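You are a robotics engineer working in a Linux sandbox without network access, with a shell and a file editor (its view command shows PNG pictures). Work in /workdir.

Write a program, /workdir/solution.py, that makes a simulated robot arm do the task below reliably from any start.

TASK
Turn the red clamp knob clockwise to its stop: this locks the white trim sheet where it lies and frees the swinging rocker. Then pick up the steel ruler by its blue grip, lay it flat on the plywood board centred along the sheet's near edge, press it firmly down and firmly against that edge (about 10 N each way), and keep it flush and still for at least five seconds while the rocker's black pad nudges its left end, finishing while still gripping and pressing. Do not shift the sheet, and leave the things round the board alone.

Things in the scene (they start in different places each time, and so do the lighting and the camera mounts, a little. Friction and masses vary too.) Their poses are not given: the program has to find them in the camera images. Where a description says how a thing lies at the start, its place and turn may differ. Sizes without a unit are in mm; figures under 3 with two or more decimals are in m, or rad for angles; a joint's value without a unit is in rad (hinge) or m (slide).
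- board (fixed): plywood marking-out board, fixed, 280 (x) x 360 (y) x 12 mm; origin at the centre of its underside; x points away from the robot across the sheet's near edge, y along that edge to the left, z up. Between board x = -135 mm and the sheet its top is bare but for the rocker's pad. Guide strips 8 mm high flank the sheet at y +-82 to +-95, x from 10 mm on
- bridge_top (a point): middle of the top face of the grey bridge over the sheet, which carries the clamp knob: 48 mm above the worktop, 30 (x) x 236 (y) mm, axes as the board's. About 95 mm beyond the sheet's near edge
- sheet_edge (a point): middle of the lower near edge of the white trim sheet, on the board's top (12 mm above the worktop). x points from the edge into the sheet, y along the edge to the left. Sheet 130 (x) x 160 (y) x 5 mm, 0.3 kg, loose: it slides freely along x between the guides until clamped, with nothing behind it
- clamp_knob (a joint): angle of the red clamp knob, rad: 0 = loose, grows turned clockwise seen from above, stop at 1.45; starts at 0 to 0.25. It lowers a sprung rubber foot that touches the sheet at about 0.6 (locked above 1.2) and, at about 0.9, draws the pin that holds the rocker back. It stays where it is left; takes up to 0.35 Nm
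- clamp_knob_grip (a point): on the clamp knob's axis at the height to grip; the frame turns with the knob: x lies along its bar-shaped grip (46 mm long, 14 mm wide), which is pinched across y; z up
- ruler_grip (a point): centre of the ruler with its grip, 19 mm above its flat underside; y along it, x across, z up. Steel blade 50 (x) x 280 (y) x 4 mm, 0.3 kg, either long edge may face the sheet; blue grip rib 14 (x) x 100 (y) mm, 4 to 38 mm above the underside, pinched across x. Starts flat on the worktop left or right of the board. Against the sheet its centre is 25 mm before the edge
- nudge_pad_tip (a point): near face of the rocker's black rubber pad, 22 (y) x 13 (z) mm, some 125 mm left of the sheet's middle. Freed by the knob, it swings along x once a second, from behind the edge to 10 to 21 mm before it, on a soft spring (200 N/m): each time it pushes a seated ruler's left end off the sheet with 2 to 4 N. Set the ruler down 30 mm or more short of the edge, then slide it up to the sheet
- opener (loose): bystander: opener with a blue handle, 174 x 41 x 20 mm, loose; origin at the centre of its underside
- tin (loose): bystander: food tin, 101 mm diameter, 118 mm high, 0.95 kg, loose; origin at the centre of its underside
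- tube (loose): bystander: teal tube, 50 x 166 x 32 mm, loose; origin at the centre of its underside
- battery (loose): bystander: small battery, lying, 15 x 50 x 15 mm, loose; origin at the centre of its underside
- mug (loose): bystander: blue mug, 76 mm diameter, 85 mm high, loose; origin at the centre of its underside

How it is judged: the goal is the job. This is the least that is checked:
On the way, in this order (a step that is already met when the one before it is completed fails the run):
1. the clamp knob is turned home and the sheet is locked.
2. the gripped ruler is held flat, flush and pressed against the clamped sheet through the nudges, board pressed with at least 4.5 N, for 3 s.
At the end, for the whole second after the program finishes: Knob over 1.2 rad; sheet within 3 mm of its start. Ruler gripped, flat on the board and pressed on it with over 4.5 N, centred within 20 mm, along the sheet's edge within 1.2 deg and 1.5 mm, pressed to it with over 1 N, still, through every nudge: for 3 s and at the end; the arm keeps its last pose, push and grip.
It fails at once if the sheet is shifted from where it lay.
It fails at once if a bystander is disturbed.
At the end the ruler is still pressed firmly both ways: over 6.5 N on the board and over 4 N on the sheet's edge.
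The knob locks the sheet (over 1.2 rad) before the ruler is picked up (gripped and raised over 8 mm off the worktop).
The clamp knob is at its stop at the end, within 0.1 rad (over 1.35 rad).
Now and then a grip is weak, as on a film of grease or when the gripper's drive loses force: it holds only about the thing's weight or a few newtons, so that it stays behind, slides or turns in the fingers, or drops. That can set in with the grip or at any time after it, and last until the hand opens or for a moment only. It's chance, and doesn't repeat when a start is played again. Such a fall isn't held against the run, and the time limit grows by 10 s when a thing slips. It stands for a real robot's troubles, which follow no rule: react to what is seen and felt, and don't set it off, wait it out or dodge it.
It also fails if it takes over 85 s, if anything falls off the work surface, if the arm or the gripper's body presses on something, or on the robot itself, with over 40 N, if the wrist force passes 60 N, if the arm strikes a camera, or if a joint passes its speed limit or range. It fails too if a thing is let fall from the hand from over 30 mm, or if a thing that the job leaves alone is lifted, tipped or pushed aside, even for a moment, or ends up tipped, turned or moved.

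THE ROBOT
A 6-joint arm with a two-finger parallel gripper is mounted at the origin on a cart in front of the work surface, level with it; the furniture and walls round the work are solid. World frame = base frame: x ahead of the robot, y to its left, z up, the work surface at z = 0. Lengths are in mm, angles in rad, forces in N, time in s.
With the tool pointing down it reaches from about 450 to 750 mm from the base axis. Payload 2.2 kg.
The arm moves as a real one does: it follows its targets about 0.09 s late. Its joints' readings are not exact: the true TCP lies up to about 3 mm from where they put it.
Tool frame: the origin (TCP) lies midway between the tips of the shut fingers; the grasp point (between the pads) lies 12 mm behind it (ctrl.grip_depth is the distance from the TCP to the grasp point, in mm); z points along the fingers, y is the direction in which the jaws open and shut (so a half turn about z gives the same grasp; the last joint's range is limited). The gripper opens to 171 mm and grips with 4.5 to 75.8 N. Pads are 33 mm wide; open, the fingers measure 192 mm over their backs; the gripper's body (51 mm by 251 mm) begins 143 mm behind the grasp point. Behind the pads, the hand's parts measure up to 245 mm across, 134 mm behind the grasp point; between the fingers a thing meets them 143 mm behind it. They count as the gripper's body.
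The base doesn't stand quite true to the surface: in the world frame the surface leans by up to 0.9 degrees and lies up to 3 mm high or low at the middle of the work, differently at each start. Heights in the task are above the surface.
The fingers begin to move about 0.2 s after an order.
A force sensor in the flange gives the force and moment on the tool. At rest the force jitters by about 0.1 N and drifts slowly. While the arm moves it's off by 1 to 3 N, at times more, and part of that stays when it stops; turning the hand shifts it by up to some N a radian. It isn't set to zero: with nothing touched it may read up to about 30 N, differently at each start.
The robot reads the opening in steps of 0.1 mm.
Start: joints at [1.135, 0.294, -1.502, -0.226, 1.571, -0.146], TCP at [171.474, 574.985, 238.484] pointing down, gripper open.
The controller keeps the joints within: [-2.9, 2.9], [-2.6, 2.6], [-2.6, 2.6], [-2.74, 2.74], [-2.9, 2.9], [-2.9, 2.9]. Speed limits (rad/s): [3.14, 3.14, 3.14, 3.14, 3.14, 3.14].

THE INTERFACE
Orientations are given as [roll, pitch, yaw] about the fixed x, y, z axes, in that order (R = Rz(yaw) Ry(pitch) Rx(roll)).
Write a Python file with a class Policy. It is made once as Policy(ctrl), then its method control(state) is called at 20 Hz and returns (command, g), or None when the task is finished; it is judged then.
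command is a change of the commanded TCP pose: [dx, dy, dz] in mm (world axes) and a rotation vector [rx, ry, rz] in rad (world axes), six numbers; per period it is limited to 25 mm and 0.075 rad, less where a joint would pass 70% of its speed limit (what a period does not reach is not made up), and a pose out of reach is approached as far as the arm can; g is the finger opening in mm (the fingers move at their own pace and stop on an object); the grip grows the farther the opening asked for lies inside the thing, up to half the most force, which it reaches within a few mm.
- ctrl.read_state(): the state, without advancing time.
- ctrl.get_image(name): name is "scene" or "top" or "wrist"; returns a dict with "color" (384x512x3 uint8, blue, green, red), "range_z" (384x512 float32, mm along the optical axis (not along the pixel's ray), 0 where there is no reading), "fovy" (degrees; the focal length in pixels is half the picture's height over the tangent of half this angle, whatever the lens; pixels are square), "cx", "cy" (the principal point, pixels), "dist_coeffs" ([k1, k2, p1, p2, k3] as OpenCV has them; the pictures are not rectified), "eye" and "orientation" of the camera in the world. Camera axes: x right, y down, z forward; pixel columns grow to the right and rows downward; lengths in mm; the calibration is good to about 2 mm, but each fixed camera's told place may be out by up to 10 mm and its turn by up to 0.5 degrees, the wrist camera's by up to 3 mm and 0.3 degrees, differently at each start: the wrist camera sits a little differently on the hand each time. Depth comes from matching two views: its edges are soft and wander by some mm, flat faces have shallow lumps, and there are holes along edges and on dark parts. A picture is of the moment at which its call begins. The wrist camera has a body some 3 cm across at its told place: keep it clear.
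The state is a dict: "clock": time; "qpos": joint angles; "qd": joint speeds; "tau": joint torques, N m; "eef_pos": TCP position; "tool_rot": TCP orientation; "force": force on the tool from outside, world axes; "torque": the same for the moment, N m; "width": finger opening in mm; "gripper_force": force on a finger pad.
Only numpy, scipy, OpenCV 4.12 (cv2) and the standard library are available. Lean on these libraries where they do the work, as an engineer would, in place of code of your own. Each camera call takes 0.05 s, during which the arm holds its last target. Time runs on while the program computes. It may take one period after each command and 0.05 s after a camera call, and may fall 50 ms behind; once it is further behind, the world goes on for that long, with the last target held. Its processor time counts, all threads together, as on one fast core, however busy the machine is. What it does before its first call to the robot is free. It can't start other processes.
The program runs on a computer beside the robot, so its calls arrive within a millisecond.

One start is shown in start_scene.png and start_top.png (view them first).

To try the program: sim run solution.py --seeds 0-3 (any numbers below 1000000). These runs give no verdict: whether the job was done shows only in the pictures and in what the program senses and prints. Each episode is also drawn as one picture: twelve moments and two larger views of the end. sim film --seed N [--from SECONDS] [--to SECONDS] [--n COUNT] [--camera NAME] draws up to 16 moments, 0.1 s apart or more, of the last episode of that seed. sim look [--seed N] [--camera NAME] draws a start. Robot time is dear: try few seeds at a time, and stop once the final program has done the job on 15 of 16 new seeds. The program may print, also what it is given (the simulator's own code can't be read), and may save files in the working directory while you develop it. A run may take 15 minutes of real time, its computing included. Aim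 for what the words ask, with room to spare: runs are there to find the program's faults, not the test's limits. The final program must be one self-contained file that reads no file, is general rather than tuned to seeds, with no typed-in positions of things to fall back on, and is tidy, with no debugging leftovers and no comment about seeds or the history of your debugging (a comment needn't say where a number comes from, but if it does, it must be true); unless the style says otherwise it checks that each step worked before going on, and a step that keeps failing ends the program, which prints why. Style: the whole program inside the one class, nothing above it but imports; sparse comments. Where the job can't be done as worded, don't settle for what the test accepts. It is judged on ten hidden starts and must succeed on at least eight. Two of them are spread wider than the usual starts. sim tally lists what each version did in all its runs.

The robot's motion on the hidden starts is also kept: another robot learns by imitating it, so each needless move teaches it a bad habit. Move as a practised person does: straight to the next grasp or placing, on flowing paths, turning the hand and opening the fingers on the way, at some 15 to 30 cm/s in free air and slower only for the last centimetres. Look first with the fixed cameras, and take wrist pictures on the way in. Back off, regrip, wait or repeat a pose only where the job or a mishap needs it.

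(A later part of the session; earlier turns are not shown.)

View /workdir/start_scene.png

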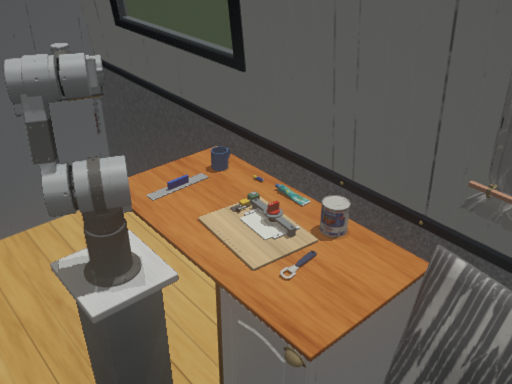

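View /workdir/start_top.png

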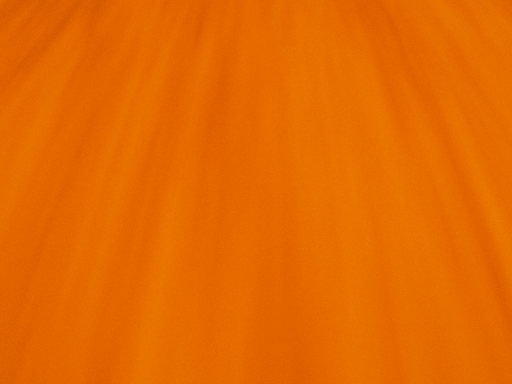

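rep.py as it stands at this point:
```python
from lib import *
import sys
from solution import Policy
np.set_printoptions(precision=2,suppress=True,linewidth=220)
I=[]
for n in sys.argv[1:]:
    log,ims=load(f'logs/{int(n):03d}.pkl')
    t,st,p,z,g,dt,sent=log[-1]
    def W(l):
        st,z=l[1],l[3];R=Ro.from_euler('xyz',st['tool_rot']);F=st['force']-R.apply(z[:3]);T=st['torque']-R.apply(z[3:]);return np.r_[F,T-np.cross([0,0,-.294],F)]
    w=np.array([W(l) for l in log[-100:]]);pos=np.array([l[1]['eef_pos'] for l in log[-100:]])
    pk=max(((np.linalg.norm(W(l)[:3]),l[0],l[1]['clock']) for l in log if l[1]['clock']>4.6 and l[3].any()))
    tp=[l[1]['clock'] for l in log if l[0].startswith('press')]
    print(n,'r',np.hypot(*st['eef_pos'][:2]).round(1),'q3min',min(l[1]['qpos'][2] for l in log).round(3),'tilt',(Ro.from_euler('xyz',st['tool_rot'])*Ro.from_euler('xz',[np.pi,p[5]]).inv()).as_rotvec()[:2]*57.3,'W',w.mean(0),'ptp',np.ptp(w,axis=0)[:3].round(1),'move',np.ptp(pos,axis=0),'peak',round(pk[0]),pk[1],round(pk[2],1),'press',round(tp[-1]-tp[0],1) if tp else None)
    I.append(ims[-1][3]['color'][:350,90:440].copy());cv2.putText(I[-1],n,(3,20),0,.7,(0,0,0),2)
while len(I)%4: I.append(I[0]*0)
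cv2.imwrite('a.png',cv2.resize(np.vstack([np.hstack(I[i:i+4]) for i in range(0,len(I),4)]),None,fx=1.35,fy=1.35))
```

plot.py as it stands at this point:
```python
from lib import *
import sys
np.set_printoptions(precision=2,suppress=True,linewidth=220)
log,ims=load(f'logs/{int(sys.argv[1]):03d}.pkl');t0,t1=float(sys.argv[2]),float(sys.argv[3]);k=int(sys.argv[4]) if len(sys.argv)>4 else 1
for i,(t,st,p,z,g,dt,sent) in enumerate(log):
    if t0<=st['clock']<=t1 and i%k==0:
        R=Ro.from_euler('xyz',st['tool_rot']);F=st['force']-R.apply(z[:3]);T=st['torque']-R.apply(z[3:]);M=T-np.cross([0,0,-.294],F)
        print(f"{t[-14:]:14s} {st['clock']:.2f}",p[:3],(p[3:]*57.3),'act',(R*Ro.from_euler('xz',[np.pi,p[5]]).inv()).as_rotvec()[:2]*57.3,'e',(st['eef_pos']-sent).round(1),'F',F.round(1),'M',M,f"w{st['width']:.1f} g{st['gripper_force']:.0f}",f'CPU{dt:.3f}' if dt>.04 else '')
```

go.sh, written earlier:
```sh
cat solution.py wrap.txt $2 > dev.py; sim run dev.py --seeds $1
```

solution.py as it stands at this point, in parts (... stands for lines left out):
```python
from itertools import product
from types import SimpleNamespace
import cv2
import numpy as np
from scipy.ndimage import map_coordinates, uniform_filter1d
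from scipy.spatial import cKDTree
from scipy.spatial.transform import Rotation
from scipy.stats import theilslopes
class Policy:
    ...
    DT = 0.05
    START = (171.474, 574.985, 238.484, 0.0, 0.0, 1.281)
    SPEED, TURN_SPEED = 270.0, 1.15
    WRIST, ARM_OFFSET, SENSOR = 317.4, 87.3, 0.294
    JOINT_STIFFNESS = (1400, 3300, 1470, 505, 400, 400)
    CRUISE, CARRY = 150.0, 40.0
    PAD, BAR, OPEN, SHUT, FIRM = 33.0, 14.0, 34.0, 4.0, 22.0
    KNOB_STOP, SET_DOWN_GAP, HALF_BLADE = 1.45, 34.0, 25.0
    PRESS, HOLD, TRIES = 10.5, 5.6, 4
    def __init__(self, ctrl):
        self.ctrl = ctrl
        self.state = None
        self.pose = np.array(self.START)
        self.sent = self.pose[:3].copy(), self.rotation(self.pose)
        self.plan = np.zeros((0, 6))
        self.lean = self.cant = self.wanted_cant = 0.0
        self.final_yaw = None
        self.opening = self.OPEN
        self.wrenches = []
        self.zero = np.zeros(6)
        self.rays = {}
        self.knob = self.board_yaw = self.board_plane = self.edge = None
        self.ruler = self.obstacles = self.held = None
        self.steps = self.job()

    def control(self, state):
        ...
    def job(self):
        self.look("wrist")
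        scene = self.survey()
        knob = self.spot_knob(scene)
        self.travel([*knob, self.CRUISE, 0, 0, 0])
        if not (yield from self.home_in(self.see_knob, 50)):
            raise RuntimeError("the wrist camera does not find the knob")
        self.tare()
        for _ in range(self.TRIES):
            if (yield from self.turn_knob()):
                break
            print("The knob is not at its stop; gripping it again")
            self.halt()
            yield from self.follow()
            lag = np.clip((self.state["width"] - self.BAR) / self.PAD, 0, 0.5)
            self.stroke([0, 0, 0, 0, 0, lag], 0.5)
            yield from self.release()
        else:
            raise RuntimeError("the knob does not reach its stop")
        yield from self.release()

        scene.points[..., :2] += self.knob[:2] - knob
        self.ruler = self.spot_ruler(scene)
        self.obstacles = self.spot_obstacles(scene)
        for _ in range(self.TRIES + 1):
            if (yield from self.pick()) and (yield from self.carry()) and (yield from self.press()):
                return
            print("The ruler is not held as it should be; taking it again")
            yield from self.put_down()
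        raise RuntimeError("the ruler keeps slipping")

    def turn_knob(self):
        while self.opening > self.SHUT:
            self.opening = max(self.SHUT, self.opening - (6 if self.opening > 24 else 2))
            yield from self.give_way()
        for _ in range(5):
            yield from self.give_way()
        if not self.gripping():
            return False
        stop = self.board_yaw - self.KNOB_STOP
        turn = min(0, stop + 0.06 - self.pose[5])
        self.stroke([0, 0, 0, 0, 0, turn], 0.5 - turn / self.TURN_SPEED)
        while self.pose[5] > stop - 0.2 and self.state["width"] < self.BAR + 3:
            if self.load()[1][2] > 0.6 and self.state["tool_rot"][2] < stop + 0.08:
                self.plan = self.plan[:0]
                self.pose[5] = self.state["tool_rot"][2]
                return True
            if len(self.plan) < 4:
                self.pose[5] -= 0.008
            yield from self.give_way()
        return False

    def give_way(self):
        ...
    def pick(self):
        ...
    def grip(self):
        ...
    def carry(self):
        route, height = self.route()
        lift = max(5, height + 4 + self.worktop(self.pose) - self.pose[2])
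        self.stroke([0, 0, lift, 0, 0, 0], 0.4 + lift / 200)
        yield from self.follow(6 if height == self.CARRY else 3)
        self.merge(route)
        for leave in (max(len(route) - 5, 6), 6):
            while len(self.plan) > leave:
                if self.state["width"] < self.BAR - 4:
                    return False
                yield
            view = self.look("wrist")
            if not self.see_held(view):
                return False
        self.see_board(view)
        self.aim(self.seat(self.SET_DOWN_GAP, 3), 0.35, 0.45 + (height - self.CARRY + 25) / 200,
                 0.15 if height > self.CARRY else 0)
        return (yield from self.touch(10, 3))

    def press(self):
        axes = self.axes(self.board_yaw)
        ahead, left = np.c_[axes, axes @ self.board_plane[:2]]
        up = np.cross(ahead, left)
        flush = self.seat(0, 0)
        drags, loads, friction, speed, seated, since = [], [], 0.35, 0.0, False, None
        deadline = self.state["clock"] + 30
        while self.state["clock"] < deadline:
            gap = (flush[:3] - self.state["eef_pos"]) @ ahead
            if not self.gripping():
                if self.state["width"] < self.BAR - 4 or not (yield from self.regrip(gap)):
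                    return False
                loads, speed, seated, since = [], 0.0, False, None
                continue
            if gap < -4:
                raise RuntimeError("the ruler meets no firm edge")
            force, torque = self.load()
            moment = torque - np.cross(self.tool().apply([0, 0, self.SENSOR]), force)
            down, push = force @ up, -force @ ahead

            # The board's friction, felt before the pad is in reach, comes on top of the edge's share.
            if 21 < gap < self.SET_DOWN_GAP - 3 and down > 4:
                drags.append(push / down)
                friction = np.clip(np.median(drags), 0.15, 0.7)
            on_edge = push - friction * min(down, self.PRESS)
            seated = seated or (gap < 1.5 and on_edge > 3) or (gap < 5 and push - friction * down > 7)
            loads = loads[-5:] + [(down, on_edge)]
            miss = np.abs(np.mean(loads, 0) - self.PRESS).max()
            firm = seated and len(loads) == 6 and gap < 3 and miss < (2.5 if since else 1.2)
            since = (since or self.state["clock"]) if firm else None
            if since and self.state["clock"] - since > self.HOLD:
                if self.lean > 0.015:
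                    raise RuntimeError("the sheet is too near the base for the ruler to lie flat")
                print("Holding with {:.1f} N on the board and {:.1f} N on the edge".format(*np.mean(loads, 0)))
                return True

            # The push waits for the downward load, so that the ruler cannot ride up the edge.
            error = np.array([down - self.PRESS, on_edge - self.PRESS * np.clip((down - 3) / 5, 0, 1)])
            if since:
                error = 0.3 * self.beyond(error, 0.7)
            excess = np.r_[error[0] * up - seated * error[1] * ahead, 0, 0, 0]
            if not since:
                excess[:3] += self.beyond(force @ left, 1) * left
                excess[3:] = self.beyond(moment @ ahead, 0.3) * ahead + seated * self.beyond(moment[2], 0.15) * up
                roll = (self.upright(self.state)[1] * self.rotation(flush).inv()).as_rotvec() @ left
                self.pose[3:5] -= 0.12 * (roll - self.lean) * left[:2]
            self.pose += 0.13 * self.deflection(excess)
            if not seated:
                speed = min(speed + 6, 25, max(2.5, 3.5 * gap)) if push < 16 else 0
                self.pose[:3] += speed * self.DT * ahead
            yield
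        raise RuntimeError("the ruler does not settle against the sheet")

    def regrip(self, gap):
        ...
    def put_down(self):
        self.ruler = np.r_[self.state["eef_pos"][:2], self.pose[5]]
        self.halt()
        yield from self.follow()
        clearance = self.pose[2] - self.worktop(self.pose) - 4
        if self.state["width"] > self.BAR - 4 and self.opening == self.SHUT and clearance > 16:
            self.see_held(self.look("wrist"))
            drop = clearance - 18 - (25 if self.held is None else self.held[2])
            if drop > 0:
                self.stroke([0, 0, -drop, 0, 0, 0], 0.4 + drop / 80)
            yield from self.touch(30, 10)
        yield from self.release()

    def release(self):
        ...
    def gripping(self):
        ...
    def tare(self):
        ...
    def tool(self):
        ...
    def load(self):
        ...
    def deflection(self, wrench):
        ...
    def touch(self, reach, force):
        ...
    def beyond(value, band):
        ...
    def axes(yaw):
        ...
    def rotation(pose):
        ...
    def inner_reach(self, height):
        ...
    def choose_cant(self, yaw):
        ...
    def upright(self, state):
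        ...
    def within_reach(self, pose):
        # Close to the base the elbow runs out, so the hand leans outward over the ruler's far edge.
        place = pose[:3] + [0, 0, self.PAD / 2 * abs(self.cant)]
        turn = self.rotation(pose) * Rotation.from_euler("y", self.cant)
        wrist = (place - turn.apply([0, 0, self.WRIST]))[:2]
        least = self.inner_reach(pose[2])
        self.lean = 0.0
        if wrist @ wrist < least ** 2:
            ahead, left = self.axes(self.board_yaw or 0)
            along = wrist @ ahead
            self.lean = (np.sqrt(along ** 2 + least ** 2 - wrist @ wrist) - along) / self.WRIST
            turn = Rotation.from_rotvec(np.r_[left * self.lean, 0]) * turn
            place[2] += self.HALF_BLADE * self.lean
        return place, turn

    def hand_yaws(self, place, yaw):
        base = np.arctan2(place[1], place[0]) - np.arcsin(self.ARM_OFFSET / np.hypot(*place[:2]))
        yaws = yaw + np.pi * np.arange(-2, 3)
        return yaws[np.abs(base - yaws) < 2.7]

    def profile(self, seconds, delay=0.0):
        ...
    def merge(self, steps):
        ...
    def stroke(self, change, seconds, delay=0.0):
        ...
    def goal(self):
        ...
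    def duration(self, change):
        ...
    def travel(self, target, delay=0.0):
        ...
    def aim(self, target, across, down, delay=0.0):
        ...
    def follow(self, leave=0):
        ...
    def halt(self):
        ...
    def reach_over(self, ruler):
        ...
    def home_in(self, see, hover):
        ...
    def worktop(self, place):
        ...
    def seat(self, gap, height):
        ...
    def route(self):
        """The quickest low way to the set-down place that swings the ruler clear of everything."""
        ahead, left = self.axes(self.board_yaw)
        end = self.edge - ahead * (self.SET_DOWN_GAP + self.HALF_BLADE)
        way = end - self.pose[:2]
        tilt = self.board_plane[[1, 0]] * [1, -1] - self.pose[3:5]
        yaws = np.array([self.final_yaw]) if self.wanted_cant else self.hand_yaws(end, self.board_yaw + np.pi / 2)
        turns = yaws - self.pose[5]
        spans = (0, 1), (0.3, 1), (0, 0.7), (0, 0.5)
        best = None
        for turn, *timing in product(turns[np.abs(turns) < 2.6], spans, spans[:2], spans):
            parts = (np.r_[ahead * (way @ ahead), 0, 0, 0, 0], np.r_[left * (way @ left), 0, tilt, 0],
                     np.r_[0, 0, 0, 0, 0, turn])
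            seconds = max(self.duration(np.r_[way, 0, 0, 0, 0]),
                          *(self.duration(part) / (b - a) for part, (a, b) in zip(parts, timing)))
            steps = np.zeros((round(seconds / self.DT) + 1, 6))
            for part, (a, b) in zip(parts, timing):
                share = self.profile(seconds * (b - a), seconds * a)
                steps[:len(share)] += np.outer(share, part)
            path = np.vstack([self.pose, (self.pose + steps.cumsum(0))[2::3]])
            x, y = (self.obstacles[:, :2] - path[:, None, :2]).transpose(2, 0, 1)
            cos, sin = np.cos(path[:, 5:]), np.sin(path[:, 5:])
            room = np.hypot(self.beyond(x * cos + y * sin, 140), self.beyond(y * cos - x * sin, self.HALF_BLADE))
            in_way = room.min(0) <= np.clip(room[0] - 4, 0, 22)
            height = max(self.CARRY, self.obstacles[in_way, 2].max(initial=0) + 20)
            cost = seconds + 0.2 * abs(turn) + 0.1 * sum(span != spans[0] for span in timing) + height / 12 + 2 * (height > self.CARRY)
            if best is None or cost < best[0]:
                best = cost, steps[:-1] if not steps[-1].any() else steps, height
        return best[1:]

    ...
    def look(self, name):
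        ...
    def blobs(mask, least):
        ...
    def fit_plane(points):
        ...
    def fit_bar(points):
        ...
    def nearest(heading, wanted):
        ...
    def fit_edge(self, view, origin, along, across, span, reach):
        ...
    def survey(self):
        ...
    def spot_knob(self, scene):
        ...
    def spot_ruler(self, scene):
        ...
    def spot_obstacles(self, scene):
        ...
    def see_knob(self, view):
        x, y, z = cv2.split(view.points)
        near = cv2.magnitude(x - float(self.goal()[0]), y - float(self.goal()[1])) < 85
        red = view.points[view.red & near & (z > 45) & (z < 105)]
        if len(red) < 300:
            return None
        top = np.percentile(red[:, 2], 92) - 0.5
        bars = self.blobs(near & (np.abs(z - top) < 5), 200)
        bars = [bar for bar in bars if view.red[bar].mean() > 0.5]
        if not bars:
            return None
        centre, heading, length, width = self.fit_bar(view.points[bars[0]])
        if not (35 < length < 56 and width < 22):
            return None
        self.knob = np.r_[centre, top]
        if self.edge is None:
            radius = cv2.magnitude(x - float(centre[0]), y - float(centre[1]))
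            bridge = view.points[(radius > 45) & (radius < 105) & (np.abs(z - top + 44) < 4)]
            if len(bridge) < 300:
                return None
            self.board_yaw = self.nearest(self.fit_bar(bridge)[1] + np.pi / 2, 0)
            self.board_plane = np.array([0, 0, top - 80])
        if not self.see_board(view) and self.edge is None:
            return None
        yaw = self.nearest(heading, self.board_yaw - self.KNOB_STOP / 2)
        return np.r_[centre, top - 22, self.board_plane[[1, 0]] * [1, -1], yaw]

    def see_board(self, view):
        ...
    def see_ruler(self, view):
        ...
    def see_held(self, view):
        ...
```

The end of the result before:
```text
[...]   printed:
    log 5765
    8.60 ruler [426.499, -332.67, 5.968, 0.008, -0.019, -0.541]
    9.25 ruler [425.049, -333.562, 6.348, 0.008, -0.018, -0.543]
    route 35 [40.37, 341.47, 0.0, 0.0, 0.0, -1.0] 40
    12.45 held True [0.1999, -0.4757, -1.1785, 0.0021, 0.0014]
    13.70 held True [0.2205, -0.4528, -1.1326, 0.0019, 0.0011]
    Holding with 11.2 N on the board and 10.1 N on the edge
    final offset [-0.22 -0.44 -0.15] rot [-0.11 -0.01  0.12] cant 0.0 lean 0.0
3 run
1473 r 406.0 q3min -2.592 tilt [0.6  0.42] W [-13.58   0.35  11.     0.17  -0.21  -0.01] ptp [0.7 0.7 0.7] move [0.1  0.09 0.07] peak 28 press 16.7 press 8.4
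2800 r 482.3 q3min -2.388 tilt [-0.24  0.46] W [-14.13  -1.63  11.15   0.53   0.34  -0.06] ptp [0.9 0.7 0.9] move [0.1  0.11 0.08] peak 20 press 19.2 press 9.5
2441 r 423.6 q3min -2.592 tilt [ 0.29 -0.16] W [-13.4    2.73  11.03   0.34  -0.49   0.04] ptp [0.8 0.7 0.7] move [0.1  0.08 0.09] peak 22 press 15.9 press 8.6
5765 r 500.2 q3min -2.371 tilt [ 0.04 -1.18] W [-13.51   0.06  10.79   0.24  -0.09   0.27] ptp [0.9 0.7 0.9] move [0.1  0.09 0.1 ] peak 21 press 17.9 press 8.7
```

```bash
cd /workdir; cat > inj1.txt <<'E'
    _n={};_on=None
    def inject(s,r,st):
        t=s._tag().split('/')[0];s._n[t]=n=s._n.get(t,0)+1
        if s.opening>20: s._on=None
        if (t,n)==('turn_knob',30): s._on=13.7;print('INJ knob',st['clock'])
        if (t,n)==('carry',34): s._on=17;s._off=n+3;print('INJ drop',st['clock'])
        if t=='carry' and n==37: s._on=None
        if (t,n)==('press',90): s._on=13.7;print('INJ hold',st['clock'])
        return r if s._on is None else (r[0],s._on)
E
cat > inj2.txt <<'E'
    _n={};_on=None
    def inner_reach(s,h): return super().inner_reach(h)+26
    def inject(s,r,st):
        t=s._tag().split('/')[0];s._n[t]=n=s._n.get(t,0)+1
        if s.opening>20: s._on=None
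        if (t,n)==('carry',1): s._on=15;print('INJ stay',st['clock'])
        return r if s._on is None else (r[0],s._on)
E
(bash go.sh 7 inj1.txt; bash go.sh 32 inj2.txt) | tee out.txt | grep -vE "board True|knob \["; python3 rep.py $(grep " log " out.txt | awk '{print $2}')
```

```text
seed 7: ran (35.94 s, 0.14 s of it while the program computed)
  peaks (forces smoothed over 0.04 s; joint_speed as a share of its limit): {'wrist_N': 17.39, 'joint_speed': 0.36}
  printed:
    log 7235
    INJ knob 5.4917
    8.84 ruler None
    9.19 ruler [519.698, 334.597, 17.237, 0.015, -0.007, -1.678]
    9.84 ruler [519.612, 335.264, 17.237, 0.015, -0.007, -1.677]
    route 50 [-59.56, -326.79, 0.0, -0.0, 0.0, 0.01] 40
    12.99 held True [-0.8305, -0.9905, -0.5853, -0.0007, -0.0015]
    INJ drop 14.1417
    The ruler is not held as it should be; taking it again
    15.64 ruler None
    15.99 ruler [478.586, 180.33, 26.796, 0.014, -0.007, -1.633]
    16.64 ruler [478.864, 180.275, 26.711, 0.015, -0.007, -1.63]
    route 23 [-18.81, -171.8, 0.0, -0.0, 0.0, -0.03] 40
    19.69 held True [-1.1679, -1.015, -0.8569, 0.0021, -0.0003]
    20.34 held True [-1.2655, -1.1116, -0.9135, 0.0025, 0.0002]
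    INJ hold 26.0917
    The grip is weak; closing again
    Holding with 10.9 N on the board and 10.4 N on the edge
    final offset [-0.24 -0.05  0.5 ] rot [-0.03 -0.   -0.12] cant 0.0 lean 0.0
seed 7 drawn, picture: /workdir/pics/film_77_7.png
1 run
seed 32: ran (37.6 s)
  peaks (forces smoothed over 0.04 s; joint_speed as a share of its limit): {'wrist_N': 30.96, 'joint_speed': 0.61}
  printed:
    log 150
    8.65 ruler [541.295, -461.922, 14.56, 0.002, -0.007, 0.292]
    9.30 ruler [541.654, -462.039, 14.607, 0.002, -0.007, 0.274]
    route 63 [-166.71, 483.92, 0.0, 0.0, -0.0, 1.23] 40
    INJ stay 12.1
    12.65 held False [-3.085, -1.7515, 40.1406, 0.0041, 0.0255]
    The ruler is not held as it should be; taking it again
    12.90 held False None
    19.85 ruler None
    20.20 ruler [543.586, -469.717, 14.616, 0.002, -0.007, 0.293]
    20.85 ruler [543.659, -470.67, 14.668, 0.002, -0.007, 0.302]
    route 62 [-168.71, 492.55, 0.0, 0.0, -0.0, 1.2] 40
    24.20 held True [-0.4238, -1.0973, -1.9831, 0.0024, 0.007]
    26.80 held True [0.5246, -1.4467, 0.2582, -0.0093, 0.0066]
    Holding with 11.1 N on the board and 10.5 N on the edge
    final offset [-1.   -0.49  4.6 ] rot [-0.17 -0.01  0.01] cant -0.278 lean 0.0
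seed 32 drawn, picture: /workdir/pics/film_78_32.png
1 run
7235 r 495.3 q3min -2.367 tilt [ 0.66 -0.47] W [-12.76   2.18  10.78  -0.06  -0.13  -0.28] ptp [0.8 0.8 1. ] move [0.11 0.06 0.08] peak 20 press 23.3 press 12.9
150 r 408.8 q3min -2.515 tilt [-16.61   0.52] W [-13.53   0.39  11.01  -0.82  -0.08  -1.41] ptp [1.  0.9 0.9] move [0.09 0.09 0.08] peak 34 press 29.8 press 8.1
```

View /workdir/pics/film_78_32.png

```bash
cd /workdir; python3 plot.py 7235 5.3 7.6 2 | cut -c1-190; python3 plot.py 7235 26 29.6 2 | cut -c1-190; echo; python3 plot.py 150 27.4 31.4 2 | cut -c7-190
```

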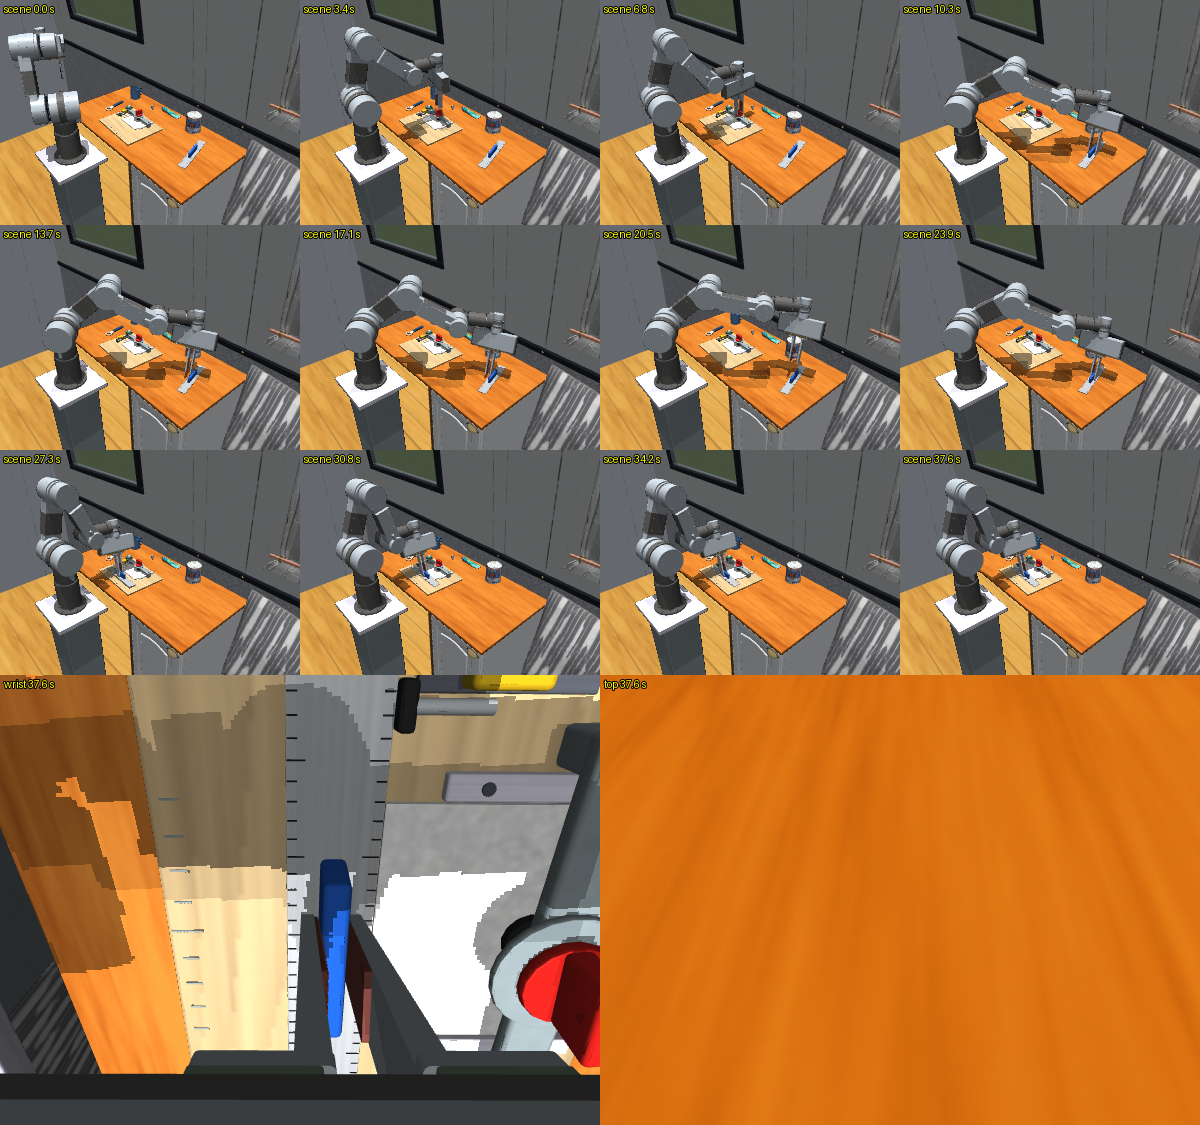

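```text
_knob/give_way 5.34 [617.35  -6.76  74.47] [  0.68  -0.38 -26.86] act [ 0.49 -0.43] e [ 0.1 -1.1  0.2] F [ 2.  -4.1 -1.4] M [0.35 0.48 0.2 ] w13.9 g38 
_knob/give_way 5.44 [617.35  -6.85  74.47] [  0.68  -0.38 -33.32] act [ 0.49 -0.42] e [-0.  -1.1  0.1] F [ 1.5 -3.4  0. ] M [0.12 0.59 0.2 ] w13.9 g38 
_knob/give_way 5.54 [617.34  -6.95  74.47] [  0.68  -0.38 -39.78] act [ 0.48 -0.42] e [-0.  -1.2  0.2] F [ 1.  -3.5  0.1] M [0.16 0.69 0.2 ] w13.9 g38 
_knob/give_way 5.64 [617.3   -7.05  74.47] [  0.68  -0.38 -46.24] act [ 0.48 -0.41] e [-0.1 -1.2  0.2] F [ 1.8 -4.1  0.6] M [0.35 1.14 0.21] w13.9 g38 
_knob/give_way 5.74 [617.23  -7.15  74.47] [  0.68  -0.38 -52.7 ] act [ 0.48 -0.4 ] e [-0.1 -1.2  0.2] F [ 1.2 -4.8  1.9] M [0.52 1.13 0.2 ] w13.9 g38 
_knob/give_way 5.84 [617.16  -7.26  74.47] [  0.68  -0.38 -59.17] act [ 0.48 -0.39] e [-0.1 -1.3  0.1] F [ 1.6 -5.7  2.1] M [0.77 1.2  0.23] w13.9 g12 
_knob/give_way 5.94 [617.08  -7.37  74.47] [  0.68  -0.38 -65.63] act [ 0.48 -0.39] e [-0.1 -1.2  0.1] F [ 1.5 -6.4  1.1] M [0.96 1.24 0.25] w13.9 g12 
_knob/give_way 6.04 [616.97  -7.47  74.47] [  0.68  -0.38 -72.07] act [ 0.48 -0.38] e [-0.2 -1.2  0.1] F [ 2.7 -6.2  2.7] M [0.91 1.75 0.29] w13.9 g12 
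_knob/give_way 6.14 [616.85  -7.58  74.47] [  0.68  -0.38 -77.88] act [ 0.49 -0.37] e [-0.2 -1.1  0.1] F [ 1.4 -7.1  2.7] M [1.18 1.44 0.32] w13.9 g12 
_knob/give_way 6.24 [616.73  -7.69  74.47] [  0.68  -0.38 -82.1 ] act [ 0.5  -0.36] e [-0.2 -1.1  0.1] F [ 2.4 -7.8  3. ] M [1.36 1.68 0.32] w13.9 g12 
_knob/give_way 6.34 [616.64  -7.79  74.47] [  0.68  -0.38 -84.34] act [ 0.52 -0.35] e [-0.2 -1.   0.2] F [ 3.4 -8.   2.7] M [1.45 1.79 0.34] w13.9 g12 
_knob/give_way 6.44 [616.58  -7.89  74.47] [  0.68  -0.38 -85.91] act [ 0.53 -0.35] e [-0.2 -0.9  0.2] F [ 4.4 -8.3  2.4] M [1.56 1.87 0.35] w13.9 g12 
_knob/give_way 6.54 [616.54  -7.99  74.47] [  0.68  -0.38 -86.85] act [ 0.54 -0.34] e [-0.3 -0.8  0.1] F [ 4.8 -8.3  1.7] M [1.62 1.97 0.35] w13.9 g12 
_knob/give_way 6.64 [616.46  -8.09  74.47] [  0.68  -0.38 -87.76] act [ 0.55 -0.35] e [-0.2 -0.7  0.1] F [ 4.3 -9.   3.8] M [1.72 2.16 0.37] w13.9 g12 
_knob/give_way 6.74 [616.32  -8.2   74.47] [  0.68  -0.38 -88.68] act [ 0.57 -0.35] e [-0.1 -0.7  0.1] F [ 2.5 -9.5  3.9] M [1.85 1.89 0.38] w14.0 g12 
_knob/give_way 6.84 [616.21  -8.31  74.47] [  0.68  -0.38 -89.6 ] act [ 0.58 -0.36] e [-0.  -0.5  0.1] F [ 4.1 -9.2  3. ] M [1.77 2.02 0.38] w14.0 g12 
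release        6.94 [616.18  -8.37  74.47] [  0.68  -0.38 -89.17] act [ 0.59 -0.37] e [-0.  -0.5  0.1] F [  4.4 -10.4   2.7] M [1.96 1.87 0.79] w14.0 g20 
release        7.04 [616.18  -8.37  74.47] [  0.68  -0.38 -89.17] act [ 0.6  -0.38] e [ 0.  -0.5  0.1] F [ 4.4 -9.9  2.6] M [1.77 1.89 0.76] w14.2 g19 
release        7.14 [616.18  -8.37  74.47] [  0.68  -0.38 -89.17] act [ 0.61 -0.38] e [ 0.  -0.5  0.1] F [  4.5 -10.3   3. ] M [1.84 1.97 0.67] w14.2 g17 
release        7.24 [616.18  -8.37  74.47] [  0.68  -0.38 -89.17] act [ 0.99 -0.39] e [-0.   2.2 -0.3] F [ 7.1 -5.8 -0.6] M [1.55 1.94 0.01] w22.0 g0 
home_in/follow 7.34 [616.18  -8.37  74.56] [  0.68  -0.38 -89.17] act [ 0.85 -0.39] e [ 0.   0.9 -0.2] F [ 7.5 -6.9 -0.3] M [1.75 1.99 0.01] w31.8 g0 
home_in/follow 7.44 [616.18  -8.37  77.45] [  0.68  -0.38 -89.17] act [ 0.83 -0.37] e [-0.1  1.  -3.2] F [ 7.6 -5.8 -0.8] M [1.54 2.01 0.01] w33.8 g0 
home_in/follow 7.54 [616.18  -8.37  86.89] [  0.68  -0.38 -89.17] act [ 0.78 -0.25] e [ -1.    0.8 -11.9] F [ 7.2 -6.6 -1.2] M [1.76 1.92 0.  ] w34.0 g0 
press          26.09 [499.85   2.63  22.51] [  0.59  -1.07 -95.26] act [ 0.71 -0.47] e [-4.6  0.8 -3.6] F [-13.1   2.   11.1] M [ 0.17 -0.3  -0.13] w13.9 g39 
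press          26.19 [499.85   2.63  22.51] [  0.59  -1.07 -95.26] act [ 0.72 -0.47] e [-4.6  0.8 -3.5] F [-13.2   1.9  11.1] M [ 0.2  -0.33 -0.13] w13.9 g39 
press          26.29 [499.85   2.63  22.51] [  0.59  -1.07 -95.26] act [ 0.72 -0.47] e [-4.7  0.8 -3.6] F [-13.2   1.8  10.7] M [ 0.22 -0.32 -0.13] w13.9 g39 
regrip/release 26.39 [499.79   2.64  22.49] [  0.59  -1.06 -95.25] act [ 0.72 -0.47] e [-4.5  0.8 -3.6] F [-12.3   2.4  10. ] M [ 0.   -0.26 -0.1 ] w13.9 g14 
regrip/release 26.49 [498.15   2.92  22.03] [  0.62  -0.91 -95.24] act [ 0.71 -0.47] e [-2.9  0.5 -3.1] F [-12.3   1.8   9.5] M [ 0.16 -0.36 -0.11] w14.0 g12 
regrip/release 26.59 [494.99   3.45  21.14] [  0.66  -0.62 -95.21] act [ 0.72 -0.48] e [ 0.3 -0.  -2.1] F [-3.8  1.3 -1.2] M [-0.06  0.03 -0.14] w13.9 g11 
regrip/release 26.69 [493.35   3.72  20.67] [  0.69  -0.47 -95.2 ] act [ 0.65 -0.79] e [ 3.3 -0.7  0.7] F [1.3 0.5 3.8] M [-0.12  0.31  0.01] w21.8 g0 
s/regrip/touch 26.79 [493.29   3.73  20.41] [  0.69  -0.47 -95.2 ] act [ 0.69 -0.52] e [ 0.5 -0.2  0.2] F [ 1.4 -0.7 -0.8] M [ 0.02 -0.09  0.08] w31.8 g0 
s/regrip/touch 26.89 [493.29   3.73  19.91] [  0.69  -0.47 -95.2 ] act [ 0.7  -0.49] e [ 0.1 -0.1  0.6] F [ 0.8 -0.4  0. ] M [0.08 0.18 0.01] w33.8 g0 
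s/regrip/touch 26.99 [493.29   3.73  19.41] [  0.69  -0.47 -95.2 ] act [ 0.69 -0.48] e [ 0.1 -0.1  1. ] F [ 0.1 -0.2 -0.1] M [ 0.04 -0.01  0.01] w34.0 g0 
s/regrip/touch 27.09 [493.29   3.73  18.91] [  0.69  -0.47 -95.2 ] act [ 0.69 -0.5 ] e [ 0.2 -0.2  1.1] F [ 0.2 -0.5  0.3] M [0.13 0.03 0.  ] w34.0 g0 
ss/regrip/grip 27.19 [493.29   3.73  19.2 ] [  0.69  -0.47 -95.2 ] act [ 0.66 -0.54] e [ 0.4 -0.2  0.5] F [-4.3  0.2  7.1] M [ 0.08 -0.23  0.01] w34.0 g4 
ss/regrip/grip 27.29 [493.29   3.73  19.27] [  0.69  -0.47 -95.2 ] act [ 0.66 -0.54] e [ 0.4 -0.2  0.3] F [-4.5 -0.2  7.5] M [ 0.14 -0.27  0.01] w34.0 g4 
ss/regrip/grip 27.39 [493.29   3.73  19.28] [  0.69  -0.47 -95.2 ] act [ 0.67 -0.59] e [ 0.9 -0.2  0.5] F [ 1.5 -0.4  0.8] M [ 0.15  0.27 -0.01] w31.2 g0 
ss/regrip/grip 27.49 [493.29   3.73  19.23] [  0.69  -0.47 -95.2 ] act [ 0.69 -0.46] e [-0.1  0.1 -0.1] F [-0.2  0.2 -0.4] M [-0.04 -0.04 -0.02] w20.2 g0 
ss/regrip/grip 27.59 [493.29   3.73  19.17] [  0.69  -0.47 -95.2 ] act [ 0.69 -0.46] e [-0.1 -0.  -0.1] F [ 0.5 -0.3 -0.3] M [ 0.1   0.02 -0.02] w13.9 g38 
press          27.69 [493.43   3.78  18.68] [  0.7   -0.38 -95.2 ] act [ 0.68 -0.46] e [-0.2 -0.1  0.5] F [-0.2 -0.   4.1] M [ 0.06  0.13 -0.  ] w13.9 g38 
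press          27.79 [494.05   3.74  18.54] [  0.71  -0.36 -95.2 ] act [ 0.68 -0.46] e [-0.7 -0.   0.6] F [-2.5 -0.1 10.1] M [ 0.11 -0.01  0.  ] w13.9 g38 
press          27.89 [494.66   3.68  18.6 ] [  0.71  -0.37 -95.2 ] act [ 0.67 -0.46] e [-0.5 -0.1  0.5] F [-4.1  0.1 12. ] M [ 0.12 -0.13  0.08] w13.9 g38 
press          27.99 [495.55   3.54  19.13] [  0.69  -0.47 -95.2 ] act [ 0.66 -0.45] e [-0.9  0.   0. ] F [-6.3  0.3 15.2] M [0.14 0.02 0.17] w13.9 g38 
press          28.09 [496.61   3.35  19.93] [  0.67  -0.62 -95.2 ] act [ 0.66 -0.44] e [-1.7  0.2 -0.8] F [-8.5  0.9 15.7] M [ 0.05 -0.23  0.  ] w13.9 g38 
press          28.19 [497.53   3.19  20.6 ] [  0.65  -0.75 -95.21] act [ 0.68 -0.44] e [-2.6  0.4 -1.5] F [-8.   0.8 13.3] M [ 0.13 -0.26 -0.17] w13.9 g38 
press          28.29 [498.33   3.04  21.18] [  0.64  -0.87 -95.22] act [ 0.68 -0.44] e [-3.3  0.5 -2.1] F [-8.2  1.5 12.3] M [-0.04 -0.13 -0.24] w13.9 g38 
press          28.39 [498.95   2.92  21.61] [  0.63  -0.96 -95.23] act [ 0.67 -0.46] e [-3.8  0.6 -2.5] F [-8.5  1.4 10.5] M [ 0.01 -0.1  -0.28] w13.9 g38 
press          28.49 [499.4    2.83  21.9 ] [  0.62  -1.02 -95.24] act [ 0.67 -0.46] e [-4.2  0.7 -2.8] F [-9.   1.6  9.7] M [-0.05 -0.12 -0.33] w13.9 g38 
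press          28.59 [499.71   2.77  22.08] [  0.62  -1.06 -95.25] act [ 0.67 -0.47] e [-4.5  0.8 -2.9] F [-9.3  1.6  8.9] M [-0.   -0.05 -0.34] w13.9 g38 
press          28.69 [499.94   2.71  22.21] [  0.61  -1.08 -95.26] act [ 0.67 -0.47] e [-4.7  0.8 -3.1] F [-10.3   1.7   9.2] M [-0.02 -0.14 -0.33] w13.9 g38 
press          28.79 [500.09   2.68  22.3 ] [  0.61  -1.1  -95.27] act [ 0.67 -0.46] e [-4.9  0.9 -3.2] F [-11.7   1.9  10.4] M [-0.03 -0.1  -0.31] w13.9 g38 
press          28.89 [500.24   2.64  22.41] [  0.61  -1.12 -95.28] act [ 0.66 -0.47] e [-5.   0.9 -3.3] F [-12.4   2.   10.9] M [ 0.   -0.13 -0.3 ] w13.9 g38 
press          28.99 [500.31   2.63  22.47] [  0.61  -1.13 -95.29] act [ 0.66 -0.47] e [-5.   0.9 -3.3] F [-13.   2.  11.] M [ 0.01 -0.17 -0.29] w13.9 g38 
press          29.09 [500.31   2.63  22.47] [  0.61  -1.13 -95.29] act [ 0.67 -0.47] e [-5.   0.9 -3.3] F [-12.8   2.2  11.1] M [-0.04 -0.11 -0.29] w13.9 g38 
press          29.19 [500.31   2.63  22.47] [  0.61  -1.13 -95.29] act [ 0.67 -0.47] e [-5.   0.9 -3.3] F [-12.7   2.2  11.1] M [-0.06 -0.1  -0.29] w13.9 g38 
press          29.29 [500.31   2.63  22.47] [  0.61  -1.13 -95.29] act [ 0.66 -0.47] e [-5.   0.9 -3.3] F [-12.9   1.9  10.7] M [ 0.05 -0.14 -0.28] w13.9 g38 
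press          29.39 [500.31   2.63  22.47] [  0.61  -1.13 -95.29] act [ 0.66 -0.47] e [-5.   0.9 -3.3] F [-12.5   2.3  10.9] M [-0.07 -0.03 -0.29] w13.9 g38 
press          29.49 [500.31   2.63  22.47] [  0.61  -1.13 -95.29] act [ 0.67 -0.46] e [-5.   0.9 -3.3] F [-12.5   2.2  10.9] M [-0.05 -0.06 -0.28] w13.9 g38 
press          29.59 [500.31   2.63  22.47] [  0.61  -1.13 -95.29] act [ 0.66 -0.47] e [-5.   0.9 -3.3] F [-12.6   2.5  10.9] M [-0.13 -0.09 -0.27] w13.9 g38 

touch    27.45 [375.53  20.67  21.89] [-0.54 -0.42 86.62] act [-16.07   5.85] e [-0.1 -0.   0.4] F [-0.3 -0.4  0.1] M [ 0.13 -0.08  0.01] w13.9 g38 
touch    27.55 [375.53  20.67  21.39] [-0.54 -0.42 86.62] act [-16.08   5.65] e [ 1.1 -0.1  1.5] F [ 0.2 -0.   0.8] M [-0.04  0.01  0.02] w13.9 g38 
touch    27.65 [375.53  20.67  20.89] [-0.54 -0.42 86.62] act [-16.08   5.64] e [ 1.1 -0.1  1.6] F [-0.2 -0.6  0.1] M [ 0.15 -0.06  0.  ] w13.9 g38 
touch    27.75 [375.53  20.67  20.39] [-0.54 -0.42 86.62] act [-16.09   5.73] e [ 0.5 -0.1  1.2] F [-0.2 -0.1  0.1] M [ 0.02 -0.04  0.01] w13.9 g38 
touch    27.85 [375.53  20.67  19.89] [-0.54 -0.42 86.62] act [-16.08   5.77] e [ 0.3 -0.1  1. ] F [-0.3 -0.7 -0.1] M [ 0.18 -0.1   0.  ] w13.9 g38 
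touch    27.95 [375.53  20.67  19.39] [-0.54 -0.42 86.62] act [-16.09   5.81] e [ 0.2 -0.1  0.8] F [ 0.4 -0.3  0.1] M [ 0.1   0.11 -0.  ] w13.9 g38 
touch    28.05 [375.53  20.67  18.89] [-0.54 -0.42 86.62] act [-16.11   5.81] e [ 0.2 -0.2  0.8] F [-0.1 -0.2  1.1] M [-0.12  0.07 -0.06] w13.9 g38 
         28.15 [375.6   20.69  18.72] [-0.53 -0.37 86.62] act [-16.16   5.77] e [ 0.5 -0.4  0.8] F [-1.3  0.4  4.1] M [-0.55 -0.03 -0.12] w13.9 g38 
         28.25 [376.82  20.65  18.52] [-0.52 -0.32 86.62] act [-16.19   5.71] e [-0.3 -0.5  1.1] F [-2.   0.3  7. ] M [-0.74  0.03 -0.19] w13.9 g38 
         28.35 [379.06  20.53  18.37] [-0.52 -0.33 86.62] act [-16.21   5.53] e [-1.5 -0.5  1.4] F [-3.4 -0.5  8.3] M [-0.68 -0.23 -0.22] w13.9 g38 
         28.45 [381.53  20.37  18.38] [-0.52 -0.38 86.62] act [-16.23   5.16] e [-1.9 -0.4  1.3] F [-3.7  0.1 10.4] M [-1.06 -0.12 -0.29] w13.9 g38 
         28.55 [384.1   20.19  18.46] [-0.52 -0.43 86.62] act [-16.28   4.72] e [-1.9 -0.5  1.3] F [-3.6  0.4 11.8] M [-1.15 -0.01 -0.29] w13.9 g38 
         28.65 [386.65  20.01  18.52] [-0.53 -0.47 86.62] act [-16.3    4.26] e [-1.9 -0.4  1.2] F [-3.6 -0.3 11.1] M [-0.93 -0.07 -0.3 ] w13.9 g38 
         28.75 [389.17  19.84  18.56] [-0.53 -0.5  86.62] act [-16.33   3.81] e [-2.  -0.4  1.2] F [-3.  -0.1 10.7] M [-0.98  0.08 -0.32] w13.9 g38 
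         28.85 [391.65  19.68  18.57] [-0.53 -0.52 86.62] act [-16.35   3.36] e [-1.9 -0.4  1.2] F [-3.1  0.6 10.3] M [-1.17  0.03 -0.31] w13.9 g38 
         28.95 [394.13  19.52  18.57] [-0.53 -0.53 86.62] act [-16.38   2.91] e [-1.9 -0.3  1.2] F [-3.8 -0.  10.3] M [-0.96 -0.18 -0.29] w13.9 g38 
         29.05 [396.61  19.36  18.59] [-0.53 -0.54 86.62] act [-16.41   2.47] e [-1.9 -0.3  1.2] F [-3.3  0.1 10.3] M [-0.99 -0.06 -0.3 ] w13.9 g38 
         29.15 [399.12  19.19  18.61] [-0.53 -0.55 86.62] act [-16.44   2.02] e [-1.9 -0.3  1.2] F [-3.8 -0.5 10.6] M [-0.81 -0.18 -0.31] w13.9 g38 
         29.25 [401.57  19.04  18.6 ] [-0.53 -0.55 86.62] act [-16.47   1.57] e [-1.8 -0.3  1.3] F [-3.3 -0.6  9.9] M [-0.76 -0.05 -0.32] w13.9 g38 
         29.35 [404.04  18.88  18.6 ] [-0.53 -0.55 86.62] act [-16.5    1.13] e [-1.8 -0.3  1.3] F [-4.   0.2 10.5] M [-0.98 -0.27 -0.32] w13.9 g38 
         29.45 [405.86  18.76  18.6 ] [-0.53 -0.55 86.62] act [-16.53   0.67] e [-1.1 -0.3  1.3] F [-3.3 -0.  10.2] M [-0.95 -0.04 -0.34] w13.9 g38 
         29.55 [407.17  18.64  18.84] [-0.54 -0.56 86.62] act [-16.58   0.3 ] e [-0.2 -0.4  1. ] F [-4.9  1.2 16. ] M [-1.45  0.46 -0.48] w13.9 g38 
         29.65 [408.63  18.47  19.56] [-0.56 -0.61 86.63] act [-16.63   0.21] e [-0.9 -0.4  0.3] F [-7.9  1.2 21.5] M [-1.58  0.48 -0.61] w13.9 g38 
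         29.75 [409.74  18.31  20.51] [-0.6  -0.71 86.63] act [-16.65   0.27] e [-1.7 -0.3 -0.7] F [-16.5   3.1  29.1] M [-2.26  0.19 -1.36] w13.9 g38 
         29.85 [410.65  18.13  21.35] [-0.63 -0.81 86.63] act [-16.66   0.33] e [-2.4 -0.2 -1.5] F [-15.1   1.9  24.5] M [-1.76  0.14 -1.41] w13.9 g38 
         29.95 [411.39  18.03  21.92] [-0.65 -0.87 86.62] act [-16.63   0.37] e [-3.  -0.1 -2. ] F [-10.6  -0.3  14.5] M [-0.84  0.09 -1.19] w13.9 g38 
         30.05 [411.86  17.97  22.25] [-0.65 -0.91 86.62] act [-16.63   0.42] e [-3.5  0.1 -2.4] F [-11.3  -0.5  12.1] M [-0.7  -0.17 -1.22] w13.9 g38 
         30.15 [412.21  17.91  22.5 ] [-0.66 -0.94 86.61] act [-16.63   0.45] e [-3.9  0.1 -2.7] F [-12.1  -0.3  11.8] M [-0.71 -0.16 -1.31] w13.9 g38 
         30.25 [412.49  17.87  22.7 ] [-0.66 -0.96 86.6 ] act [-16.62   0.47] e [-4.1  0.1 -2.8] F [-12.4  -0.3  11.9] M [-0.68 -0.12 -1.34] w13.9 g38 
         30.35 [412.67  17.83  22.84] [-0.67 -0.98 86.59] act [-16.62   0.49] e [-4.3  0.2 -2.9] F [-13.    0.   12.1] M [-0.79 -0.1  -1.4 ] w13.9 g38 
         30.45 [412.82  17.8   22.95] [-0.67 -0.99 86.59] act [-16.62   0.5 ] e [-4.4  0.2 -3. ] F [-13.1   0.1  11.5] M [-0.79 -0.06 -1.41] w13.9 g38 
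         30.55 [412.91  17.78  23.02] [-0.67 -1.   86.58] act [-16.61   0.52] e [-4.5  0.2 -3.1] F [-13.6   0.3  11.4] M [-0.84 -0.16 -1.42] w13.9 g38 
         30.65 [412.99  17.76  23.08] [-0.67 -1.01 86.58] act [-16.61   0.53] e [-4.6  0.3 -3.2] F [-13.5   0.4  11.1] M [-0.84 -0.1  -1.41] w13.9 g38 
         30.75 [412.99  17.76  23.08] [-0.67 -1.01 86.58] act [-16.61   0.53] e [-4.6  0.2 -3.2] F [-13.6   0.2  10.8] M [-0.77 -0.1  -1.42] w13.9 g38 
         30.85 [412.99  17.76  23.09] [-0.67 -1.01 86.58] act [-16.61   0.53] e [-4.6  0.3 -3.2] F [-13.6   0.4  11.2] M [-0.82 -0.12 -1.41] w13.9 g38 
         30.95 [412.99  17.76  23.09] [-0.67 -1.01 86.58] act [-16.61   0.53] e [-4.6  0.2 -3.2] F [-13.5   0.6  11. ] M [-0.88 -0.07 -1.42] w13.9 g38 
         31.05 [412.99  17.76  23.09] [-0.67 -1.01 86.58] act [-16.61   0.53] e [-4.6  0.3 -3.2] F [-13.3   0.7  11. ] M [-0.9  -0.03 -1.41] w13.9 g38 
         31.15 [413.    17.76  23.09] [-0.67 -1.01 86.58] act [-16.61   0.53] e [-4.6  0.2 -3.2] F [-13.6   0.3  11.3] M [-0.78 -0.1  -1.41] w13.9 g38 
         31.25 [413.    17.76  23.09] [-0.67 -1.01 86.58] act [-16.61   0.53] e [-4.6  0.3 -3.2] F [-13.7   0.3  11. ] M [-0.78 -0.14 -1.4 ] w13.9 g38 
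         31.35 [413.    17.76  23.09] [-0.67 -1.01 86.58] act [-16.61   0.53] e [-4.6  0.2 -3.2] F [-13.8   0.6  11.1] M [-0.87 -0.15 -1.41] w13.9 g38
```

```bash
cd /workdir; python3 - <<'E'
s=open('solution.py').read()
def rep(a,b,n=1):
    global s
    assert s.count(a)>=1,a
    s=s.replace(a,b)
def between(a,b,new):
    global s
    i=s.index(a);j=s.index(b,i);s=s[:i]+new+s[j:]
between("        least = self.inner_reach(pose[2])","    def hand_yaws",'''        ahead, left = self.axes(self.board_yaw)
        short = np.sqrt(max(0, self.inner_reach(pose[2]) ** 2 - (wrist @ left) ** 2)) - wrist @ ahead
        self.lean = (np.clip(short + 8, 0, 16) ** 2 / 32 + max(0, short - 8)) / self.WRIST
        place[2] += self.HALF_BLADE * self.lean
        return place, Rotation.from_rotvec(np.r_[left * self.lean, 0]) * turn

''')
rep("self.knob = self.board_yaw = self.board_plane","self.board_yaw = 0.0\n        self.knob = self.board_plane")
rep('''                roll = (self.upright(self.state)[1] * self.rotation(flush).inv()).as_rotvec() @ left
                self.pose[3:5] -= 0.12 * (roll - self.lean) * left[:2]
''','''                if seated or not self.lean:
                    roll = (self.upright(self.state)[1] * self.rotation(flush).inv()).as_rotvec() @ left
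                    self.pose[3:5] -= 0.12 * (roll - self.lean) * left[:2]
''')
rep("if gap < -4:","if gap < -5:")
rep("len(loads) == 6 and gap < 3 and","len(loads) == 6 and gap < 4 and")
rep('''        self.see_board(view)
        self.aim(''','''        if not self.see_board(view):
            yield from self.follow()
            self.see_board(self.look("wrist"))
        self.aim(''')
between("        clearance = self.pose[2] - self.worktop","        yield from self.release()",'''        sag = 25 if self.held is None else self.held[2]
        clearance = self.pose[2] - self.worktop(self.pose) - 4
        if self.state["width"] > self.BAR - 4 and self.opening == self.SHUT and clearance > 16:
            drop = clearance - sag - 18
            if drop > 0:
                self.stroke([0, 0, -drop, 0, 0, 0], 0.4 + drop / 80)
            if self.held is None or clearance - sag > 6:
                yield from self.touch(min(30, clearance), 10)
''')
rep('''        for _ in range(5):
            yield from self.give_way()
        if not self.gripping():
            return False
''','''        for _ in range(12):
            yield from self.give_way()
            if self.gripping():
                break
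        else:
            return False
''')
rep('''        self.look("wrist")
        scene = self.survey()''','''        self.look("wrist")  # builds this camera's ray table before the arm moves
        scene = self.survey()''')
open('solution.py','w').write(s)
E
python3 - <<'E'
import sys;sys.path.insert(0,'/workdir')
from solution import *
p=Policy(None)
for by in (0,-.3,.3,-.5):
  p.board_yaw=by
  print([round(p.within_reach(np.array(q,float)) and p.lean,3) for q in (p.START,(250,450,220,0,0,1),(380,280,200,0,0,0),(400,-550,10,0,0,0),(350,450,10,0,0,0),(360,0,16,0,0,0),(400,0,16,0,0,0))])
E
```

```text
[np.float64(0.0), np.float64(0.0), np.float64(0.0), np.float64(0.0), np.float64(0.0), np.float64(0.115), np.float64(0.002)]
[np.float64(0.02), np.float64(0.0), np.float64(0.0), np.float64(0.0), np.float64(0.0), np.float64(0.12), np.float64(0.002)]
[np.float64(0.0), np.float64(0.0), np.float64(0.0), np.float64(0.0), np.float64(0.0), np.float64(0.12), np.float64(0.002)]
[np.float64(0.394), np.float64(0.002), np.float64(0.0), np.float64(0.0), np.float64(0.0), np.float64(0.13), np.float64(0.002)]
```

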